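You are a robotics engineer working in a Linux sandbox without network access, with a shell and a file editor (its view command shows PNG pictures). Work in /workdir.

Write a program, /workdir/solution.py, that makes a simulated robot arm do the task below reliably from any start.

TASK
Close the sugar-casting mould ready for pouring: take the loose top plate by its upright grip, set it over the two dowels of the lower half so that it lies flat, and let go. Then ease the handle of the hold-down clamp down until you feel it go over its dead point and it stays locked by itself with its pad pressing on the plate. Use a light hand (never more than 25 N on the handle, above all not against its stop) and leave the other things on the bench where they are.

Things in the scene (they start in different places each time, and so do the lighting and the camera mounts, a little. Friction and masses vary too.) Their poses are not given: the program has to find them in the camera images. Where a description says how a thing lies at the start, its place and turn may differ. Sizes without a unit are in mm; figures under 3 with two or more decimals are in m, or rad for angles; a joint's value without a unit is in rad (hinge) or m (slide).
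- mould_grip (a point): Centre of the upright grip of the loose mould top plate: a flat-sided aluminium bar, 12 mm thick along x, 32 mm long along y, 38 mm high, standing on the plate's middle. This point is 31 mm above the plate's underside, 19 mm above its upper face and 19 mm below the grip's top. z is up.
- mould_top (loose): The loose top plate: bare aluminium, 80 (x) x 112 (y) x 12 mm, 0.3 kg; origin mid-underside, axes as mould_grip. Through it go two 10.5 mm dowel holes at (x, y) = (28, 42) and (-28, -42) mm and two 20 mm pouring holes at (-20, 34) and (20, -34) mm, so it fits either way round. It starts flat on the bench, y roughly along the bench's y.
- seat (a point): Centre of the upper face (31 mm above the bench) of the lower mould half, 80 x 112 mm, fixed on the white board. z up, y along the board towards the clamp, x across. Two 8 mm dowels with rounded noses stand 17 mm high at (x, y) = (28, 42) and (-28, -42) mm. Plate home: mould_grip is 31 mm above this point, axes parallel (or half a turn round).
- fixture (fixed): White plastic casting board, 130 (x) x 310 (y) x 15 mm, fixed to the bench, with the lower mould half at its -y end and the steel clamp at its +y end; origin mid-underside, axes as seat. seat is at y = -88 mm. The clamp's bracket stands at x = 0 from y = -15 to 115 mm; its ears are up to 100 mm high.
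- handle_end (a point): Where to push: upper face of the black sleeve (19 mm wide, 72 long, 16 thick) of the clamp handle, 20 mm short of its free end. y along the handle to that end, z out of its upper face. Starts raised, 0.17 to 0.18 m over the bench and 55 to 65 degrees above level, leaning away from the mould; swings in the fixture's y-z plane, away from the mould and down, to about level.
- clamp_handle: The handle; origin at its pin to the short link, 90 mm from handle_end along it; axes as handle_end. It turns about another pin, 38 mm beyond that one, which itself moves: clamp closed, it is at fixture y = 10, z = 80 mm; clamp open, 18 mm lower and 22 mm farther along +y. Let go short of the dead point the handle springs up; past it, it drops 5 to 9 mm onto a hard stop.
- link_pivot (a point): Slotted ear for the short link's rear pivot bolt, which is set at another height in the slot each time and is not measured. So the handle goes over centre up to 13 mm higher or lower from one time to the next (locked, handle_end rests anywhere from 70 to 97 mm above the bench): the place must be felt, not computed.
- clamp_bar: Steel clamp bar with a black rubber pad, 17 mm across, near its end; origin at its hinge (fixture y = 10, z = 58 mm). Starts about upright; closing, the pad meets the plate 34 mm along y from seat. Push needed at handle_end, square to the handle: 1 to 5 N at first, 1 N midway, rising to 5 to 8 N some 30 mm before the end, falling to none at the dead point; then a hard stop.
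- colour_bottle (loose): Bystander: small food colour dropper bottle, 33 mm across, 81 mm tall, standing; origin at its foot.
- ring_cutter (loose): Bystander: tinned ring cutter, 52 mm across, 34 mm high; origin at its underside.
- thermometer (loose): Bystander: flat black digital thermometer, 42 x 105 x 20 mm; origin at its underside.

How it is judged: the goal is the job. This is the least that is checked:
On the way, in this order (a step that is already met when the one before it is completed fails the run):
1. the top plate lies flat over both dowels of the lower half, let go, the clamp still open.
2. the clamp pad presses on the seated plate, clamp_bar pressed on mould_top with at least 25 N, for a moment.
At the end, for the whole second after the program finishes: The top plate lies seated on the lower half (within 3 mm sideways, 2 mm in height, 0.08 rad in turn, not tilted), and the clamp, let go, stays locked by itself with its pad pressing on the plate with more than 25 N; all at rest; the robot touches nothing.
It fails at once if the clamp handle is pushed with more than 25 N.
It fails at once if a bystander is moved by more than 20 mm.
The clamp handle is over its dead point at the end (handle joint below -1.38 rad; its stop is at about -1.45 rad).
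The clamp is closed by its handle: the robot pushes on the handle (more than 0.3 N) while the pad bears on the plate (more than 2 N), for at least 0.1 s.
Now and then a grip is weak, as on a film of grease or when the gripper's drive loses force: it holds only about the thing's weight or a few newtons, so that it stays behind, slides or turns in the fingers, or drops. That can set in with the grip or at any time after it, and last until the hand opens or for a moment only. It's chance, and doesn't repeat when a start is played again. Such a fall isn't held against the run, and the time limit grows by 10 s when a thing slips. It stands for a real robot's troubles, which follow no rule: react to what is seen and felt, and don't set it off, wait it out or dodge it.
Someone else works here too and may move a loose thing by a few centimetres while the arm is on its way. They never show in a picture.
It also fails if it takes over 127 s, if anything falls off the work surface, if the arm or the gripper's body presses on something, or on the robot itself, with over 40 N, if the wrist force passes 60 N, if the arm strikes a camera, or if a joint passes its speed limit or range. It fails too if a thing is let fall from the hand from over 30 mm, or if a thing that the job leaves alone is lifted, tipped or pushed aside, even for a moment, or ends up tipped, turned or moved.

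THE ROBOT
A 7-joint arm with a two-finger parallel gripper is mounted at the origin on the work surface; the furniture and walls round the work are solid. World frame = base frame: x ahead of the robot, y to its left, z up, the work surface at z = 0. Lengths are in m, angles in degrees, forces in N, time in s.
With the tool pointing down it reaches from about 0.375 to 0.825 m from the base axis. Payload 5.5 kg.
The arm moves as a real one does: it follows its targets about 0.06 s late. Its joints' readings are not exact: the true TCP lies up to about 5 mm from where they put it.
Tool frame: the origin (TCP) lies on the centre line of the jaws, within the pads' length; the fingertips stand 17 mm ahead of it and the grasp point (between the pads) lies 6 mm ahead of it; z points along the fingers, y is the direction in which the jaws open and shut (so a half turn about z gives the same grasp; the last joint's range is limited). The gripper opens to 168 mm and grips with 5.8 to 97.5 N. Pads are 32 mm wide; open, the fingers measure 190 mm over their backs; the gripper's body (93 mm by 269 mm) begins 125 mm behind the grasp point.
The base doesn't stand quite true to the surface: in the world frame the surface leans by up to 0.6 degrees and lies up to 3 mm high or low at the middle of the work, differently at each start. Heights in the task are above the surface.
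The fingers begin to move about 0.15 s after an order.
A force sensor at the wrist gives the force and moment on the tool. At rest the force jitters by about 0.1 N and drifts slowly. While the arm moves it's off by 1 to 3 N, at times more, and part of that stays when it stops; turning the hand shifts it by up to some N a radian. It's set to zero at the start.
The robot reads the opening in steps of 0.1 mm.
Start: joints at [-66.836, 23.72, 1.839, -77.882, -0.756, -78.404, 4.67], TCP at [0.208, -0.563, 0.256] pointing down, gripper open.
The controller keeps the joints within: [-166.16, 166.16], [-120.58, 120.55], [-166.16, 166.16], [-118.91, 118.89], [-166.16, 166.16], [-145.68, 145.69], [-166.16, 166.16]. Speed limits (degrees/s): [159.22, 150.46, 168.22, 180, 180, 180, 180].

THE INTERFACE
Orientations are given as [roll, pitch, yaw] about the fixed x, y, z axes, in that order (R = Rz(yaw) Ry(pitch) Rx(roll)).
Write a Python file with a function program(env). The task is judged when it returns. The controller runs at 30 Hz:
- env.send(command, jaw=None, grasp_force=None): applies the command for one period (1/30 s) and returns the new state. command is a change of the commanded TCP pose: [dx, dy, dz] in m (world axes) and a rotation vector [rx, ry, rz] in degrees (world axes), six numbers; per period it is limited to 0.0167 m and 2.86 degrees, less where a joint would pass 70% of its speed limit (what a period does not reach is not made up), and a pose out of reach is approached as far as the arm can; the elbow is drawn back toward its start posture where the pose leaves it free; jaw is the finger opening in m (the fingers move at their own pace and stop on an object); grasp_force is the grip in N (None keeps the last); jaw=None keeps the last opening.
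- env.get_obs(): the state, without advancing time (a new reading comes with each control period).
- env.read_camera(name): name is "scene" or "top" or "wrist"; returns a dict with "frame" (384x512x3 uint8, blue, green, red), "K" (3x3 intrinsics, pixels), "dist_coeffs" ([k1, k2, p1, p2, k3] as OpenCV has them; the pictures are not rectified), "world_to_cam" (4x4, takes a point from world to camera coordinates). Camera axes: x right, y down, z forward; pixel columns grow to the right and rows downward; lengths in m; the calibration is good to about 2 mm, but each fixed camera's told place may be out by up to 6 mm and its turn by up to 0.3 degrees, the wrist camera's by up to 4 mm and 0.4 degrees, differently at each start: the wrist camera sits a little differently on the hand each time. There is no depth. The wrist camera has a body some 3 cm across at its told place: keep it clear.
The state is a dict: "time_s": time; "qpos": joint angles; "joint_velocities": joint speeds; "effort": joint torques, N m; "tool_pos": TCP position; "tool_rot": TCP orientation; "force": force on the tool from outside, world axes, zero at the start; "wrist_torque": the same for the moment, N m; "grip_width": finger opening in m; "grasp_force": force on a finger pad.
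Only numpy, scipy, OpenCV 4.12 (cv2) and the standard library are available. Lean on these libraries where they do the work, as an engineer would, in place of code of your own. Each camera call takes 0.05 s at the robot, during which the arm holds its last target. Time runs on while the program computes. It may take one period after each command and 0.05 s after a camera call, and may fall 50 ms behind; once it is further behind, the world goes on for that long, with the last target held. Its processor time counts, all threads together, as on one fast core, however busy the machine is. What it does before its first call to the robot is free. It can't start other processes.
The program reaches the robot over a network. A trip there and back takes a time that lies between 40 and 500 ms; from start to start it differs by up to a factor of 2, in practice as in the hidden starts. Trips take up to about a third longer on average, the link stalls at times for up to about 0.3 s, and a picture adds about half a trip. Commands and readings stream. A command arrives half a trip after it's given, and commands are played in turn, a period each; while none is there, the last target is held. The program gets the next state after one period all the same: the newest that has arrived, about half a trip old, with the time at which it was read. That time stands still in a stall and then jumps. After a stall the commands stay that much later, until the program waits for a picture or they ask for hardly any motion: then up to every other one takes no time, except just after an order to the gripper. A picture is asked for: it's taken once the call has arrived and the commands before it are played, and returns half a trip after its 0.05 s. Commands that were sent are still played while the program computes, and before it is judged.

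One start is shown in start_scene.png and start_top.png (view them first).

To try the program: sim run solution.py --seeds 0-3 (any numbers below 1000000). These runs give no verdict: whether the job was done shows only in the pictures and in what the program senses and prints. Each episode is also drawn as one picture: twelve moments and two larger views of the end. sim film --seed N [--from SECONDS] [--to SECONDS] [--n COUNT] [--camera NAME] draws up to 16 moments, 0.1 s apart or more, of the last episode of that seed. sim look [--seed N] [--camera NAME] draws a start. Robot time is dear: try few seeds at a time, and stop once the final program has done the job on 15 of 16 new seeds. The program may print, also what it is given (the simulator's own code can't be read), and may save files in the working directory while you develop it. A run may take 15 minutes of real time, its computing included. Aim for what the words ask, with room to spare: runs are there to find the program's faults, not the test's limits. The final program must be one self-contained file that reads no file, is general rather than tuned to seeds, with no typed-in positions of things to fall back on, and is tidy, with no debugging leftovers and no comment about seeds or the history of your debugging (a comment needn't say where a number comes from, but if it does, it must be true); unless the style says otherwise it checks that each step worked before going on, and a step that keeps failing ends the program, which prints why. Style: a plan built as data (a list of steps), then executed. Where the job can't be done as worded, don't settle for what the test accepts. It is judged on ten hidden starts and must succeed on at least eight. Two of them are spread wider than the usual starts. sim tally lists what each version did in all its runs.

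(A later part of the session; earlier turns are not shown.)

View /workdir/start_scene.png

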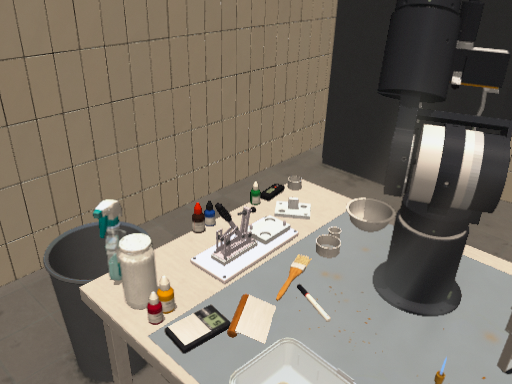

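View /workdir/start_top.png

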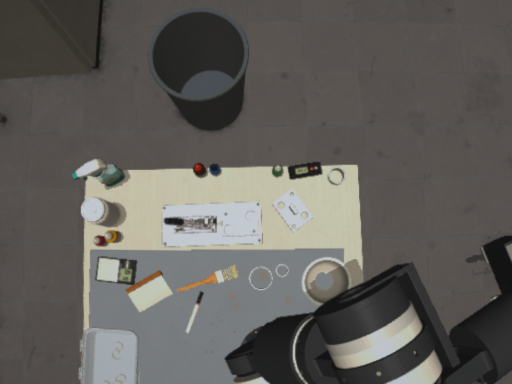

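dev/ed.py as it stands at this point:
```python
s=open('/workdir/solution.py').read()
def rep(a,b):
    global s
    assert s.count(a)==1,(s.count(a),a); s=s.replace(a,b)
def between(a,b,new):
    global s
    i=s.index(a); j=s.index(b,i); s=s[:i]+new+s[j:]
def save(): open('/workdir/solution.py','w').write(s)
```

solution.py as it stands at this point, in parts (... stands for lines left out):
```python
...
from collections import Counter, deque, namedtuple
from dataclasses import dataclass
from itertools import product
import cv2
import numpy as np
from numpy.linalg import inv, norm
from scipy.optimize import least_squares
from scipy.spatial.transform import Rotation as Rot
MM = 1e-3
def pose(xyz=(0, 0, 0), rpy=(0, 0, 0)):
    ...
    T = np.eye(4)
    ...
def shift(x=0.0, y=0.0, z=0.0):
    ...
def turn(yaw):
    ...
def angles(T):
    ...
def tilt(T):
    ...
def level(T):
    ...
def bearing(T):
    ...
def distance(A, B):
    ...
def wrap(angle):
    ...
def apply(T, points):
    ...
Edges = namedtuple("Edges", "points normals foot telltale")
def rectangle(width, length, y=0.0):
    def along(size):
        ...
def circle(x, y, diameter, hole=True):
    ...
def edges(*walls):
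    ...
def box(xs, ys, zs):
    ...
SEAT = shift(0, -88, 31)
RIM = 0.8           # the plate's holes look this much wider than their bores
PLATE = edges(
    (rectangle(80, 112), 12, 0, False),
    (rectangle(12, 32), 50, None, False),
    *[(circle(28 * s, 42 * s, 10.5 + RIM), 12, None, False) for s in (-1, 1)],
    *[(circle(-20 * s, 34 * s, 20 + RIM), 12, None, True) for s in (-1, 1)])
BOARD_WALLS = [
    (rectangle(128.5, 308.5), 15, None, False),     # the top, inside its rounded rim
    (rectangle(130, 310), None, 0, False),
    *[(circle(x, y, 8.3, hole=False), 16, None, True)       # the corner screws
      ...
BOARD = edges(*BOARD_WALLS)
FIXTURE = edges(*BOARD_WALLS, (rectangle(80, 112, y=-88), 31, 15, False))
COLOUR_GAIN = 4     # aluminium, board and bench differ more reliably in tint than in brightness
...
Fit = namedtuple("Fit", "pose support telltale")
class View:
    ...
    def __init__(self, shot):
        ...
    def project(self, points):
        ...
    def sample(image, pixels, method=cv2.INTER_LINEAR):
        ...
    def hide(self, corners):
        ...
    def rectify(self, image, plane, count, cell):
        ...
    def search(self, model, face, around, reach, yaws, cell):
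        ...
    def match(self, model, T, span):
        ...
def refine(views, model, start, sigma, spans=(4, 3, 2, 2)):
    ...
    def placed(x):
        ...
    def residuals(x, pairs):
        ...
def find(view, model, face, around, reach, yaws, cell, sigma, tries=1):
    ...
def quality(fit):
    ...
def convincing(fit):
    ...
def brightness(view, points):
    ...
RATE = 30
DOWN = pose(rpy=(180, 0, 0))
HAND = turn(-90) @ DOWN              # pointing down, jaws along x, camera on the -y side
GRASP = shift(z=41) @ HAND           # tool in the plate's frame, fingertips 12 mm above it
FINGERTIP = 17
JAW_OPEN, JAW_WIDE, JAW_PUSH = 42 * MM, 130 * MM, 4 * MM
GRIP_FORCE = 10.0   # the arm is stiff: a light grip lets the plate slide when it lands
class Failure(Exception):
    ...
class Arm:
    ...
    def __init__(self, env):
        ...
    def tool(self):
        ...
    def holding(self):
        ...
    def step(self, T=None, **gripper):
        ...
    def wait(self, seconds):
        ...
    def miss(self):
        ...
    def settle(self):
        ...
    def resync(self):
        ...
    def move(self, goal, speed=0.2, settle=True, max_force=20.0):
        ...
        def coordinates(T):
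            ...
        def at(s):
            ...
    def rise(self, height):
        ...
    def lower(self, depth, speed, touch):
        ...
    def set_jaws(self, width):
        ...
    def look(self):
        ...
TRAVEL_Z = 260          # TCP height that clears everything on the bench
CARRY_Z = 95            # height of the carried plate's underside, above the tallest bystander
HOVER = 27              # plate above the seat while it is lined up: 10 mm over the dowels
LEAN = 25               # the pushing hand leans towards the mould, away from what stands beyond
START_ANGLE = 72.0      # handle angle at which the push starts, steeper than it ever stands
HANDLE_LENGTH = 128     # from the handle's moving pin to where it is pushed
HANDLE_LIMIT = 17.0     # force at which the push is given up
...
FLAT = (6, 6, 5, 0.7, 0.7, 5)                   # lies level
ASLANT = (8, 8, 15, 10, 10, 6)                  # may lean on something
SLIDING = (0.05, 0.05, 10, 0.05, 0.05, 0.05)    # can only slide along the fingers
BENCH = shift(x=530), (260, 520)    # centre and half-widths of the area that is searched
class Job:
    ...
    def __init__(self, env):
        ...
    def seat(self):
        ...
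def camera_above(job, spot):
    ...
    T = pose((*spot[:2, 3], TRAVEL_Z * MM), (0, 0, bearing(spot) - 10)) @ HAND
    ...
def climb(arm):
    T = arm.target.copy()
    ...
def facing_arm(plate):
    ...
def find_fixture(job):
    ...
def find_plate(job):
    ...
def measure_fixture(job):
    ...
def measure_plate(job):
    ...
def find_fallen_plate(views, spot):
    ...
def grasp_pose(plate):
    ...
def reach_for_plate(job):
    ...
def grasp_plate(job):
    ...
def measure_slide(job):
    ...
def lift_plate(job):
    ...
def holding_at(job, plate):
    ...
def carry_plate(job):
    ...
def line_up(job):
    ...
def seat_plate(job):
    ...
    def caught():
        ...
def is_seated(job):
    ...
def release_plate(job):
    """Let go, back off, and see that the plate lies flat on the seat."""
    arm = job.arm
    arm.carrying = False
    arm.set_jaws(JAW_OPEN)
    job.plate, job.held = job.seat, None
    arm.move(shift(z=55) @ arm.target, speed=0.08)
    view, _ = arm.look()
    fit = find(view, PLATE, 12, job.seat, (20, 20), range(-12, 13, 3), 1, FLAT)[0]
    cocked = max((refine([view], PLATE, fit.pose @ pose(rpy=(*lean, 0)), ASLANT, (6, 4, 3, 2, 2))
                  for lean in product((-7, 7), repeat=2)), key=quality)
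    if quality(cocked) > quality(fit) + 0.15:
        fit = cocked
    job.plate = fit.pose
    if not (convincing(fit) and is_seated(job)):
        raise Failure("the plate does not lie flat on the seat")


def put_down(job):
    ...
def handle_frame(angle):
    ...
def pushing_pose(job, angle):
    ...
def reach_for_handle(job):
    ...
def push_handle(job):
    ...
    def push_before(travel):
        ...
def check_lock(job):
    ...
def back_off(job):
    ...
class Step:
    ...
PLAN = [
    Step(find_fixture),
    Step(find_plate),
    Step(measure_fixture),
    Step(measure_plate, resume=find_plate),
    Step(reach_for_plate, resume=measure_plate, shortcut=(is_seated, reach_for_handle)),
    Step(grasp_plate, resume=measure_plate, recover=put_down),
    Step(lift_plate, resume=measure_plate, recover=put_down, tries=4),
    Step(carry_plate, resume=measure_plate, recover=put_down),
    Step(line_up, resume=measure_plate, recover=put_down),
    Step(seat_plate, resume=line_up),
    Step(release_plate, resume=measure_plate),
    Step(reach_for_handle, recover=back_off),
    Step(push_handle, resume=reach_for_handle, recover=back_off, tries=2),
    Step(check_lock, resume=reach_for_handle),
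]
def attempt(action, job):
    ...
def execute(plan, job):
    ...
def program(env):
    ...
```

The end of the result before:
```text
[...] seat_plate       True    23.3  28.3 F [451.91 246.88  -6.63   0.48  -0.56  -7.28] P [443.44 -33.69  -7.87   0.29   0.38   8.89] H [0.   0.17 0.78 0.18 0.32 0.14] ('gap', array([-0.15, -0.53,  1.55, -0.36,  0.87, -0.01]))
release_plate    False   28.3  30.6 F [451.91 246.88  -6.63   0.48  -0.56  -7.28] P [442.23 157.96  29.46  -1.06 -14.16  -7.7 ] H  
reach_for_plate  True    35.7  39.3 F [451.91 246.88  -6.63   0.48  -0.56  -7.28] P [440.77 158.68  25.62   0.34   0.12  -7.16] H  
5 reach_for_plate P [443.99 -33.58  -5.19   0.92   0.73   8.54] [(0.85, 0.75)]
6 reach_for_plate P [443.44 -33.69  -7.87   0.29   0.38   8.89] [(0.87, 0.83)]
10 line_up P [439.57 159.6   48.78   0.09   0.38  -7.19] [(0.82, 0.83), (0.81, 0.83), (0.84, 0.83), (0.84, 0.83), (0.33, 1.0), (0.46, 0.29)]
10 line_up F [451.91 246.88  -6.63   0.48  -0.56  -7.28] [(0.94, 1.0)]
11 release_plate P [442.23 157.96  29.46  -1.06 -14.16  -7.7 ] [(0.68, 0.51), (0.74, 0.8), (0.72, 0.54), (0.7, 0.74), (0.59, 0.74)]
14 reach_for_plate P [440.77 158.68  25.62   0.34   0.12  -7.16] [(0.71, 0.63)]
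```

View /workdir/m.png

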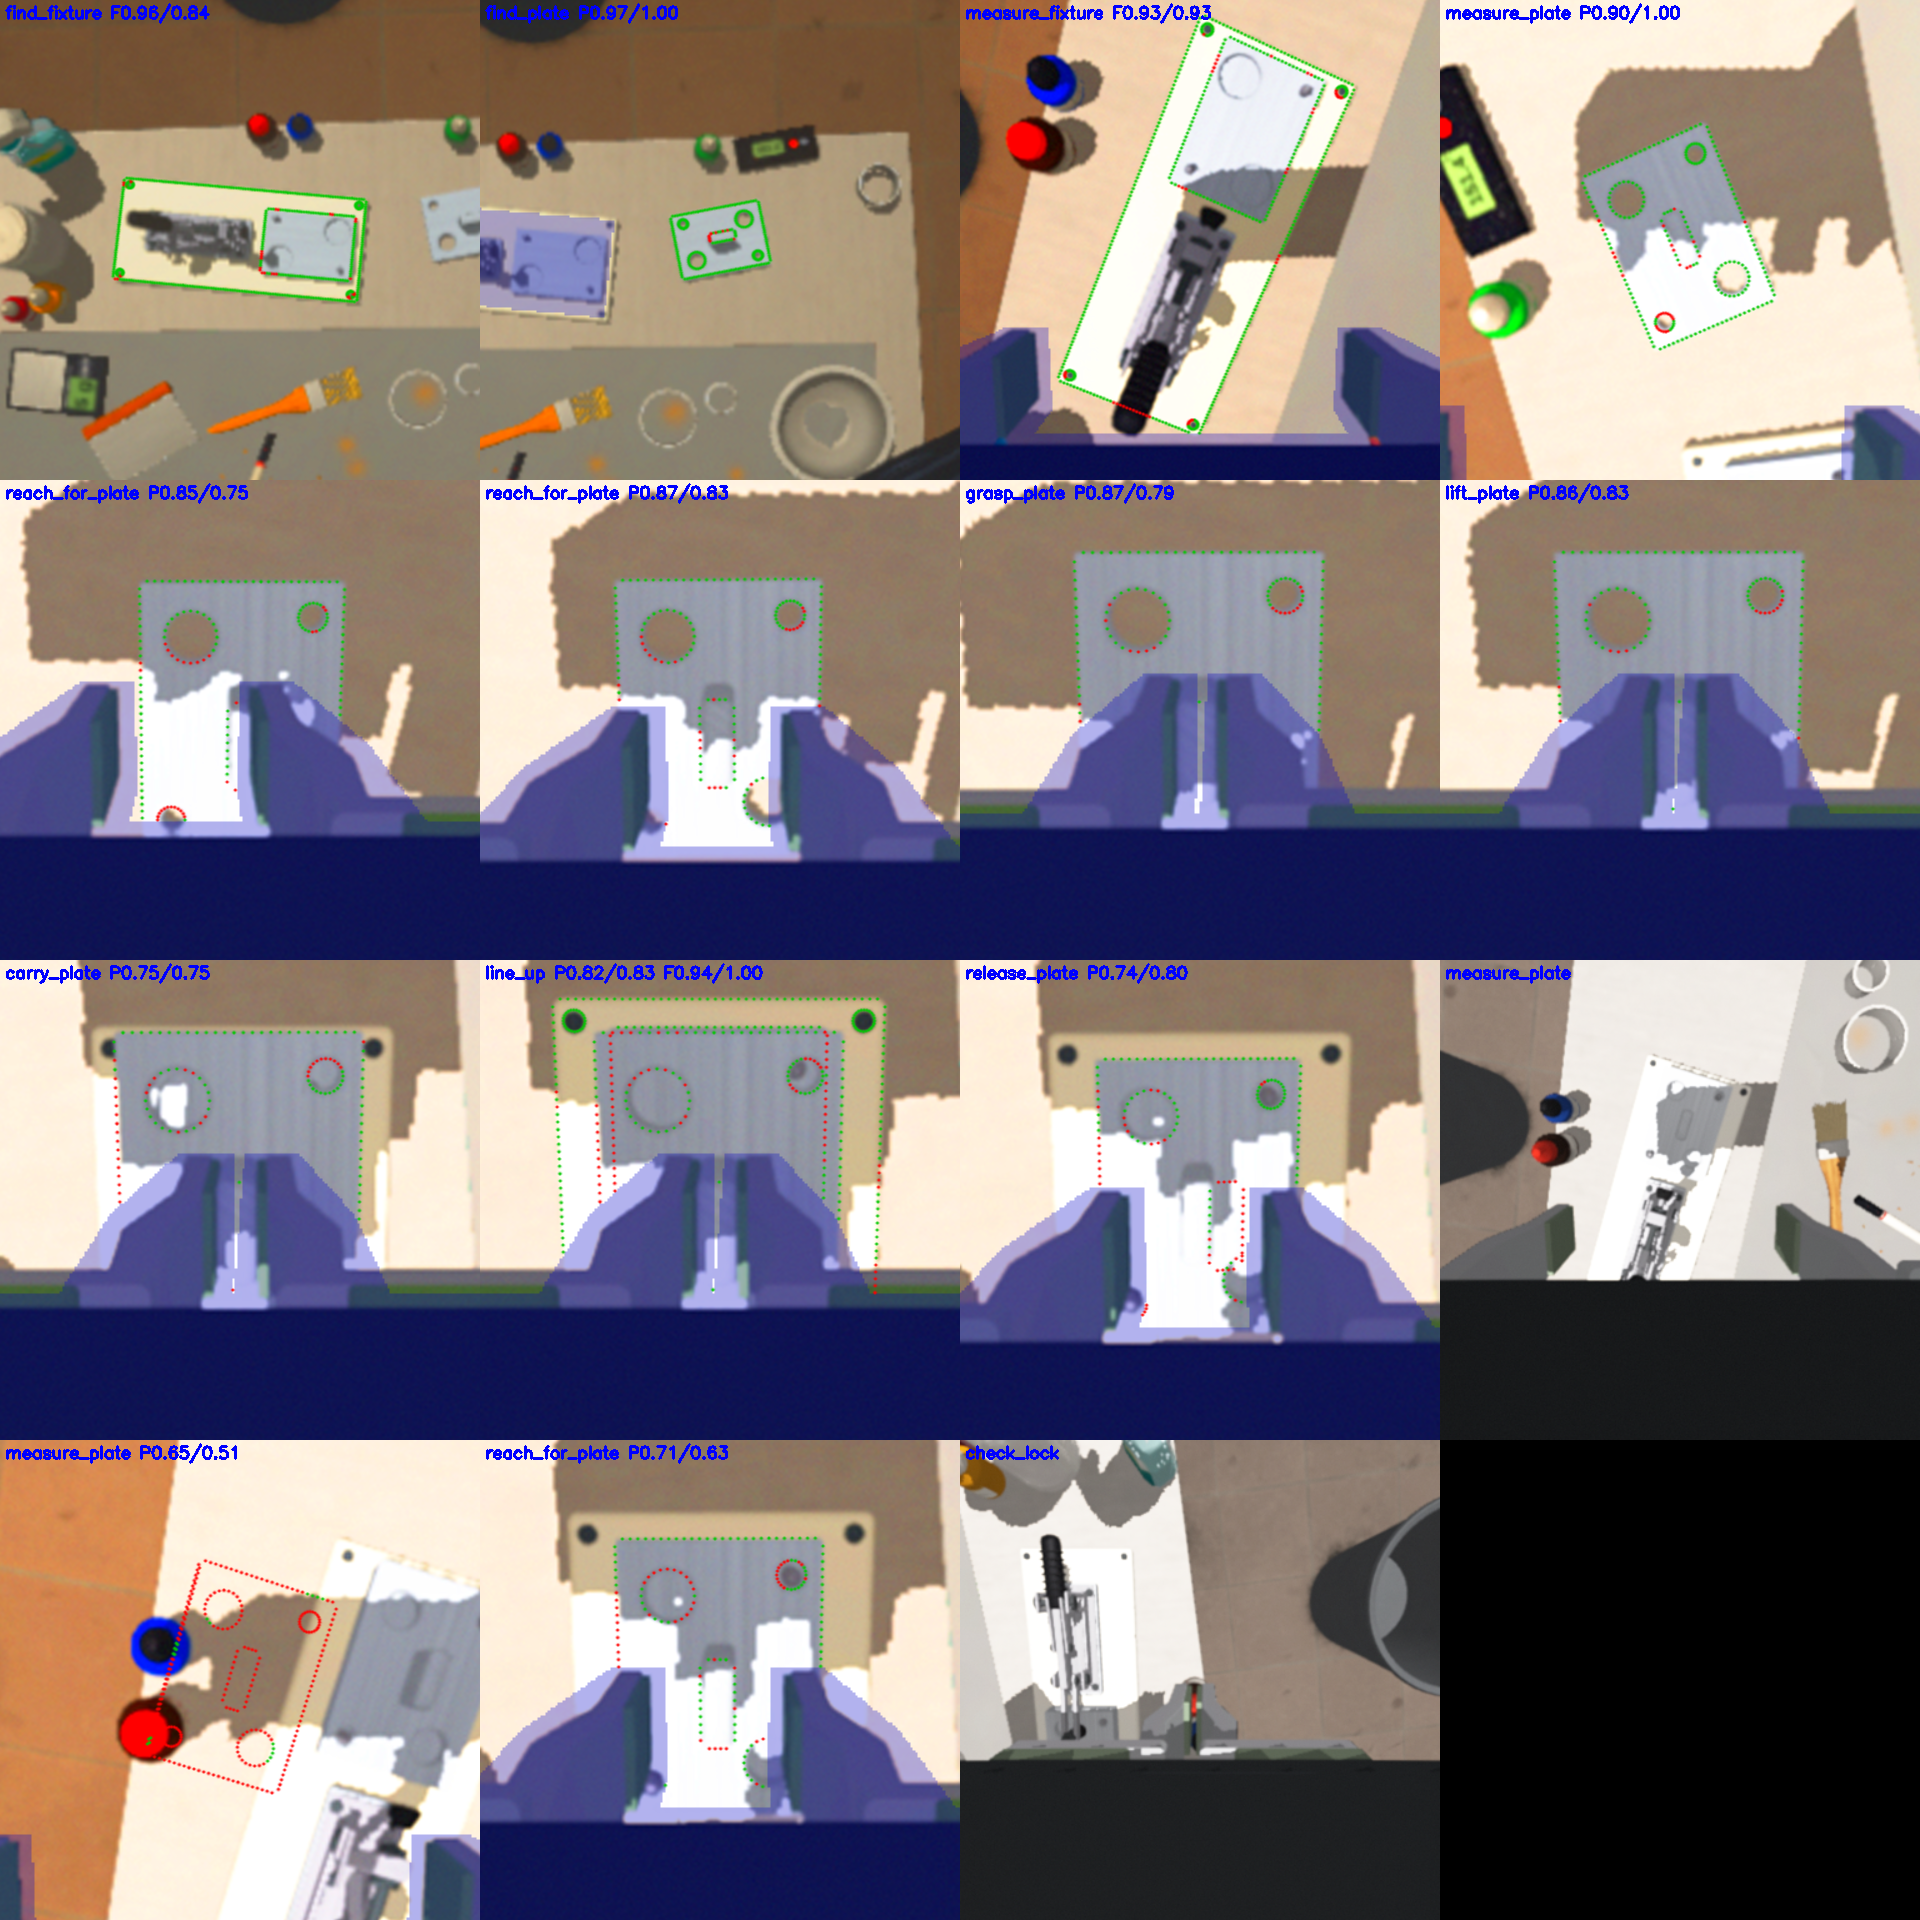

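```bash
cd /workdir; python3 - <<'E'
import sys; sys.path.insert(0,'dev')
from ed import *
rep("if quality(cocked) > quality(fit) + 0.15:","if cocked.support > fit.support + 0.15:")
save()
E
sim run solution.py --seeds 200-203 | grep -v drawn; sim run solution.py --seeds 204-207 | grep -v drawn
```

```text
seed 200: ran (61.38 s, 2.47 s of it while the program computed)
  peaks (forces smoothed over 0.04 s; joint_speed as a share of its limit): {'wrist_N': 19.64, 'joint_speed': 0.59}
  printed:
    Felt the handle drop away, after a push of up to 8.7 N.
    The plate is seated and the clamp is locked.
seed 201: ran (56.18 s, 1.78 s of it while the program computed)
  peaks (forces smoothed over 0.04 s; joint_speed as a share of its limit): {'wrist_N': 20.86, 'joint_speed': 0.61}
  printed:
    Felt the handle drop away, after a push of up to 7.8 N.
    The plate is seated and the clamp is locked.
seed 202: ran (60.87 s, 1.88 s of it while the program computed)
  peaks (forces smoothed over 0.04 s; joint_speed as a share of its limit): {'wrist_N': 19.53, 'joint_speed': 0.63}
  printed:
    Felt the handle drop away, after a push of up to 8.0 N.
    The plate is seated and the clamp is locked.
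seed 203: ran (63.08 s, 2.26 s of it while the program computed)
  peaks (forces smoothed over 0.04 s; joint_speed as a share of its limit): {'wrist_N': 7.51, 'joint_speed': 0.68}; upsets: ['mould_top was moved 23 mm at 11.5 s']
  printed:
    Felt the handle drop away, after a push of up to 7.6 N.
    The plate is seated and the clamp is locked.
4 run
seed 204: ran (59.32 s, 1.83 s of it while the program computed)
  peaks (forces smoothed over 0.04 s; joint_speed as a share of its limit): {'wrist_N': 20.1, 'joint_speed': 0.61}
  printed:
    Felt the handle drop away, after a push of up to 8.4 N.
    The plate is seated and the clamp is locked.
seed 205: ran (61.21 s, 2.14 s of it while the program computed)
  peaks (forces smoothed over 0.04 s; joint_speed as a share of its limit): {'wrist_N': 21.98, 'joint_speed': 0.59}; upsets: ['mould_top was moved 21 mm at 9.1 s']
  printed:
    Felt the handle drop away, after a push of up to 7.9 N.
    The plate is seated and the clamp is locked.
seed 206: ran (60.96 s, 1.76 s of it while the program computed)
  peaks (forces smoothed over 0.04 s; joint_speed as a share of its limit): {'wrist_N': 21.99, 'joint_speed': 0.61}; upsets: ['mould_top was moved 22 mm at 10.7 s']
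  printed:
    Felt the handle drop away, after a push of up to 8.0 N.
    The plate is seated and the clamp is locked.
seed 207: ran (58.57 s, 1.82 s of it while the program computed)
  peaks (forces smoothed over 0.04 s; joint_speed as a share of its limit): {'wrist_N': 20.49, 'joint_speed': 0.62}; upsets: ['mould_top was moved 16 mm at 7.0 s']
  printed:
    Felt the handle drop away, after a push of up to 8.5 N.
    The plate is seated and the clamp is locked.
4 run
```

```bash
cd /workdir; sim run solution.py --seeds 208-211 | grep -v drawn; sim run solution.py --seeds 212-215 | grep -v drawn; python3 - <<'E'
import cv2,glob,numpy as np
a=[];b=[]
for s in range(200,216):
    im=cv2.imread(glob.glob(f'pics/film_*_{s}.png')[0])
    w=im[675:985,0:400].copy(); cv2.putText(w,str(s),(330,25),0,.8,(0,0,255),2); a.append(cv2.convertScaleAbs(w,alpha=1.3))
    t=cv2.resize(im[840:1020,700:1060],None,fx=1.4,fy=1.4); cv2.putText(t,str(s),(5,25),0,.8,(0,0,255),2); b.append(cv2.convertScaleAbs(t,alpha=1.3))
g=lambda l:np.vstack([np.hstack(l[i:i+4]) for i in range(0,16,4)])
cv2.imwrite('m.png',g(a)); cv2.imwrite('m2.png',g(b))
E
sim film --seed 203 --from 24 --to 36 --n 8 --camera wrist
```

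View /workdir/m.png

View /workdir/m2.png

```text
seed 208: ran (65.45 s, 1.78 s of it while the program computed)
  peaks (forces smoothed over 0.04 s; joint_speed as a share of its limit): {'wrist_N': 20.73, 'joint_speed': 0.62}
  printed:
    Felt the handle drop away, after a push of up to 7.5 N.
    The plate is seated and the clamp is locked.
seed 209: ran (65.45 s, 1.56 s of it while the program computed)
  peaks (forces smoothed over 0.04 s; joint_speed as a share of its limit): {'wrist_N': 21.56, 'joint_speed': 0.62}
  printed:
    Felt the handle drop away, after a push of up to 8.1 N.
    The plate is seated and the clamp is locked.
seed 210: ran (62.48 s, 2.02 s of it while the program computed)
  peaks (forces smoothed over 0.04 s; joint_speed as a share of its limit): {'wrist_N': 19.64, 'joint_speed': 0.62}; upsets: ['mould_top was moved 23 mm at 9.8 s']
  printed:
    Felt the handle drop away, after a push of up to 8.2 N.
    The plate is seated and the clamp is locked.
seed 211: ran (79.7 s, 3.48 s of it while the program computed)
  peaks (forces smoothed over 0.04 s; joint_speed as a share of its limit): {'wrist_N': 21.05, 'joint_speed': 0.63}; upsets: ['mould_top was moved 22 mm at 9.4 s']
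  printed:
    lift_plate failed: the plate slides in the fingers.
    Felt the handle drop away, after a push of up to 9.2 N.
    The plate is seated and the clamp is locked.
4 run
seed 212: ran (63.49 s, 2.23 s of it while the program computed)
  peaks (forces smoothed over 0.04 s; joint_speed as a share of its limit): {'wrist_N': 21.7, 'joint_speed': 0.65}
  printed:
    Felt the handle drop away, after a push of up to 8.7 N.
    The plate is seated and the clamp is locked.
seed 213: ran (64.25 s, 2.25 s of it while the program computed)
  peaks (forces smoothed over 0.04 s; joint_speed as a share of its limit): {'wrist_N': 22.22, 'joint_speed': 0.65}
  printed:
    Felt the handle drop away, after a push of up to 8.1 N.
    The plate is seated and the clamp is locked.
seed 214: ran (68.23 s, 2.33 s of it while the program computed)
  peaks (forces smoothed over 0.04 s; joint_speed as a share of its limit): {'wrist_N': 21.29, 'joint_speed': 0.64}; upsets: ['mould_top was moved 24 mm at 10.8 s']
  printed:
    Felt the handle drop away, after a push of up to 8.2 N.
    The plate is seated and the clamp is locked.
seed 215: ran (60.0 s, 2.29 s of it while the program computed)
  peaks (forces smoothed over 0.04 s; joint_speed as a share of its limit): {'wrist_N': 19.48, 'joint_speed': 0.61}; upsets: ['mould_top was moved 25 mm at 3.7 s']
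  printed:
    Felt the handle drop away, after a push of up to 9.0 N.
    The plate is seated and the clamp is locked.
4 run
picture: /workdir/pics/part_3_203.png
```

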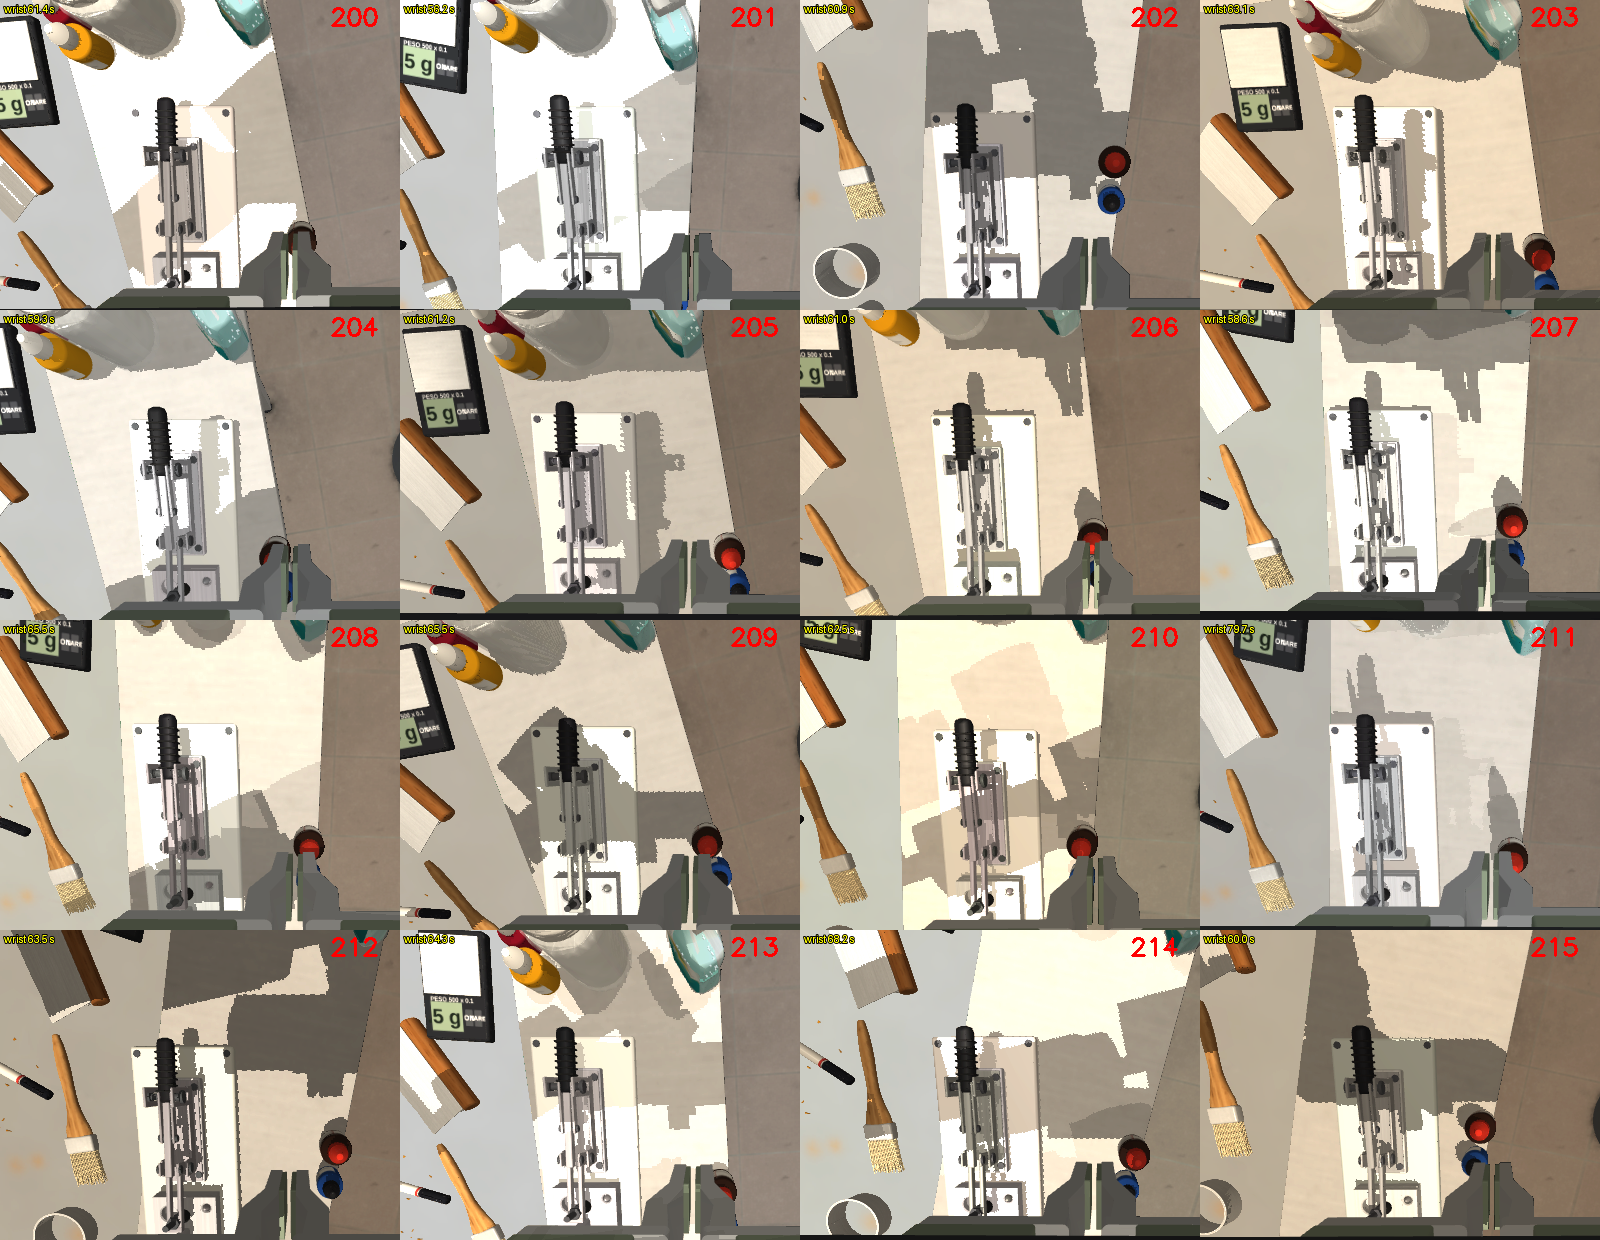

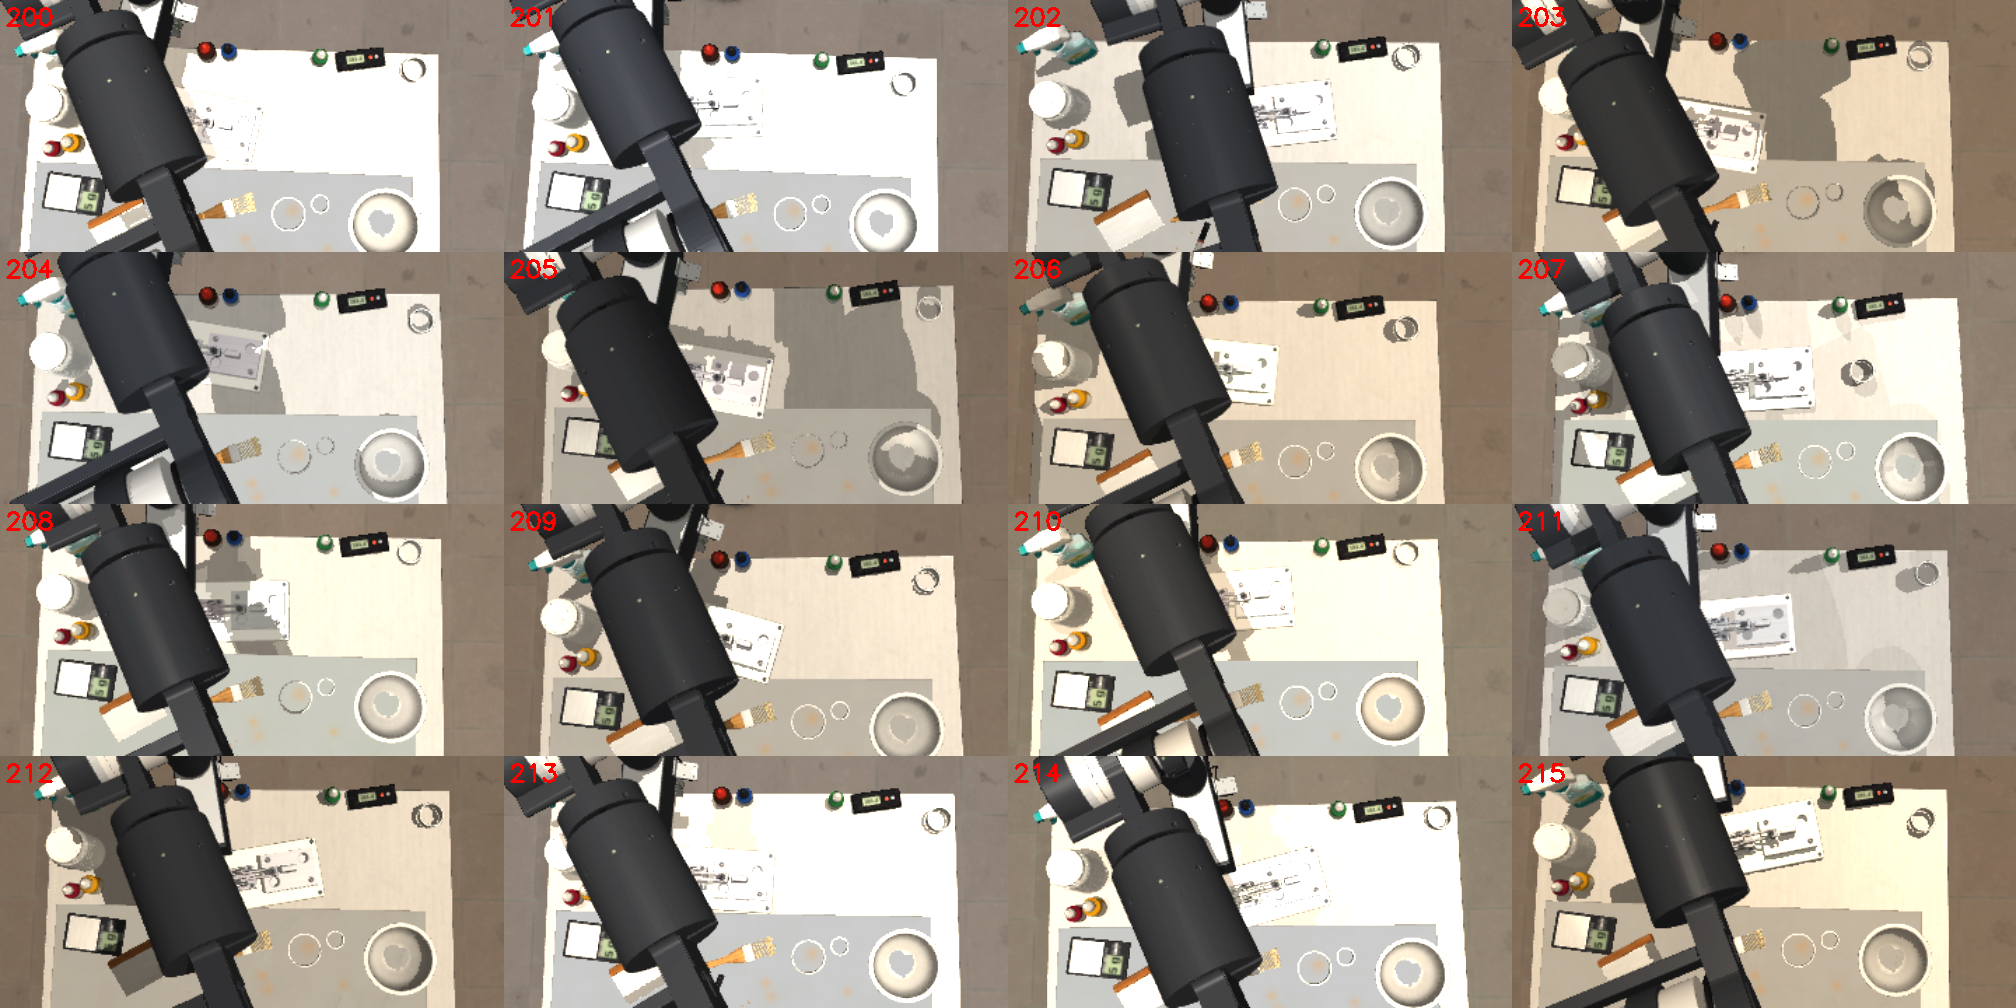

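View /workdir/pics/part_3_203.png

```bash
cd /workdir; sim tally; rm -f m.png m2.png ma.png out.txt out2.txt; rm -rf __pycache__; grep -nE "open\(|seed|pickle|debug" solution.py; wc -l solution.py
```

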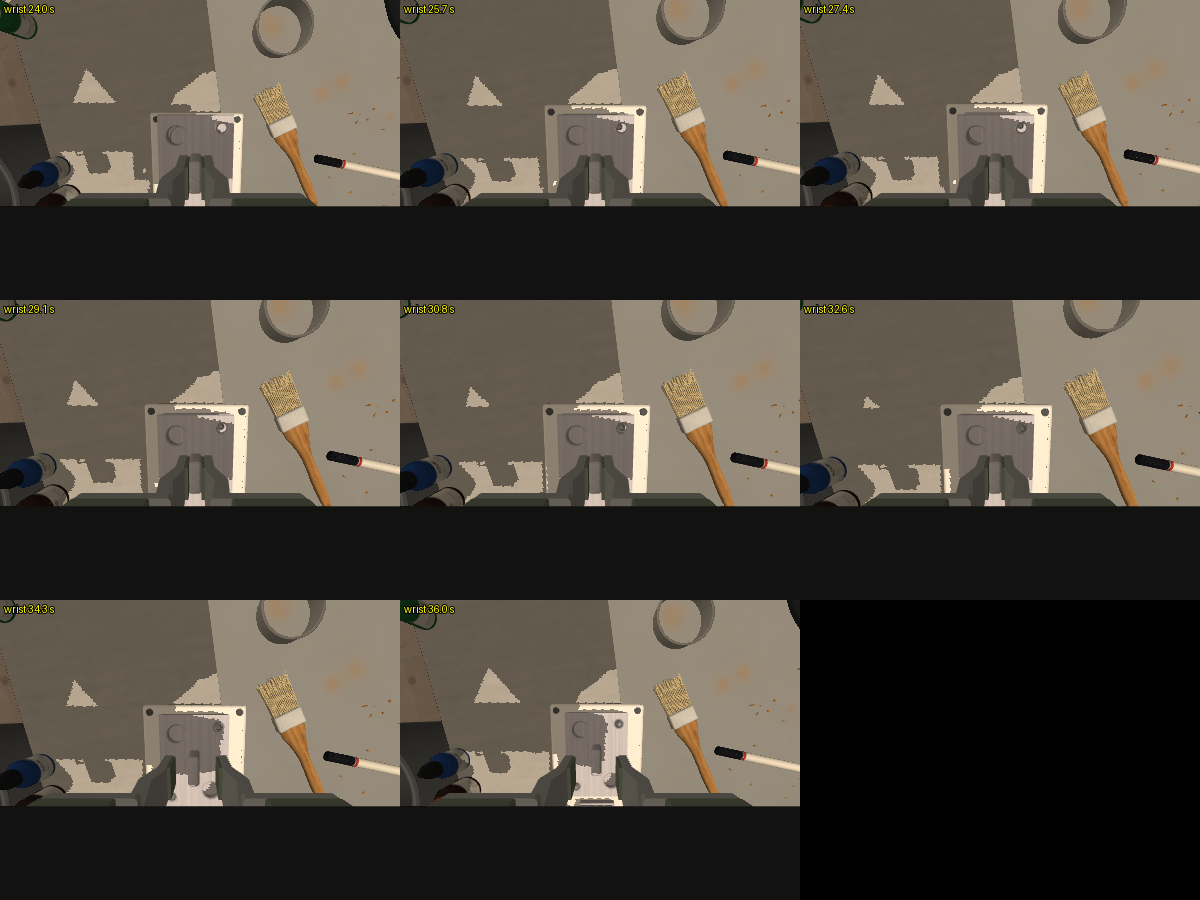

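```text
version 1, dev/p0.py: 1 runs, on seeds 0; peak wrist force 2 N, highest fall 0 mm, largest shift of a thing to be left alone 0 mm
version 2, dev/p1.py: 1 runs, on seeds 0; peak wrist force 3 N, highest fall 0 mm, largest shift of a thing to be left alone 0 mm
version 3, dev/rec.py: 2 runs, on seeds 0; peak wrist force 61 N, highest fall 0 mm, largest shift of a thing to be left alone 0 mm
version 4, dev/rec.py: 1 runs, on seeds 0; peak wrist force 17 N, highest fall 1 mm, largest shift of a thing to be left alone 0 mm
version 5, dev/rec.py: 3 runs, on seeds 1-3; peak wrist force 37 N, highest fall 0 mm, largest shift of a thing to be left alone 0 mm
version 6, dev/rec.py: 4 runs, on seeds 20,24,29,102; peak wrist force 18 N, highest fall 0 mm, largest shift of a thing to be left alone 0 mm
version 7, dev/drop.py: 3 runs, on seeds 4-6; peak wrist force 21 N, highest fall 10 mm, largest shift of a thing to be left alone 0 mm
version 8, dev/reach.py: 1 runs, on seeds 0; peak wrist force 2 N, highest fall 0 mm, largest shift of a thing to be left alone 0 mm
version 9, dev/spring.py: 1 runs, on seeds 7; peak wrist force 8 N, highest fall 10 mm, largest shift of a thing to be left alone 0 mm
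version 10, dev/spring.py: 1 runs, on seeds 29; peak wrist force 22 N, highest fall 0 mm, largest shift of a thing to be left alone 0 mm
version 11, solution.py: 4 runs, on seeds 100-103; peak wrist force 22 N, highest fall 0 mm, largest shift of a thing to be left alone 0 mm
version 12, solution.py as it stands: 16 runs, on seeds 200-215; peak wrist force 22 N, highest fall 0 mm, largest shift of a thing to be left alone 0 mm
848 solution.py
```

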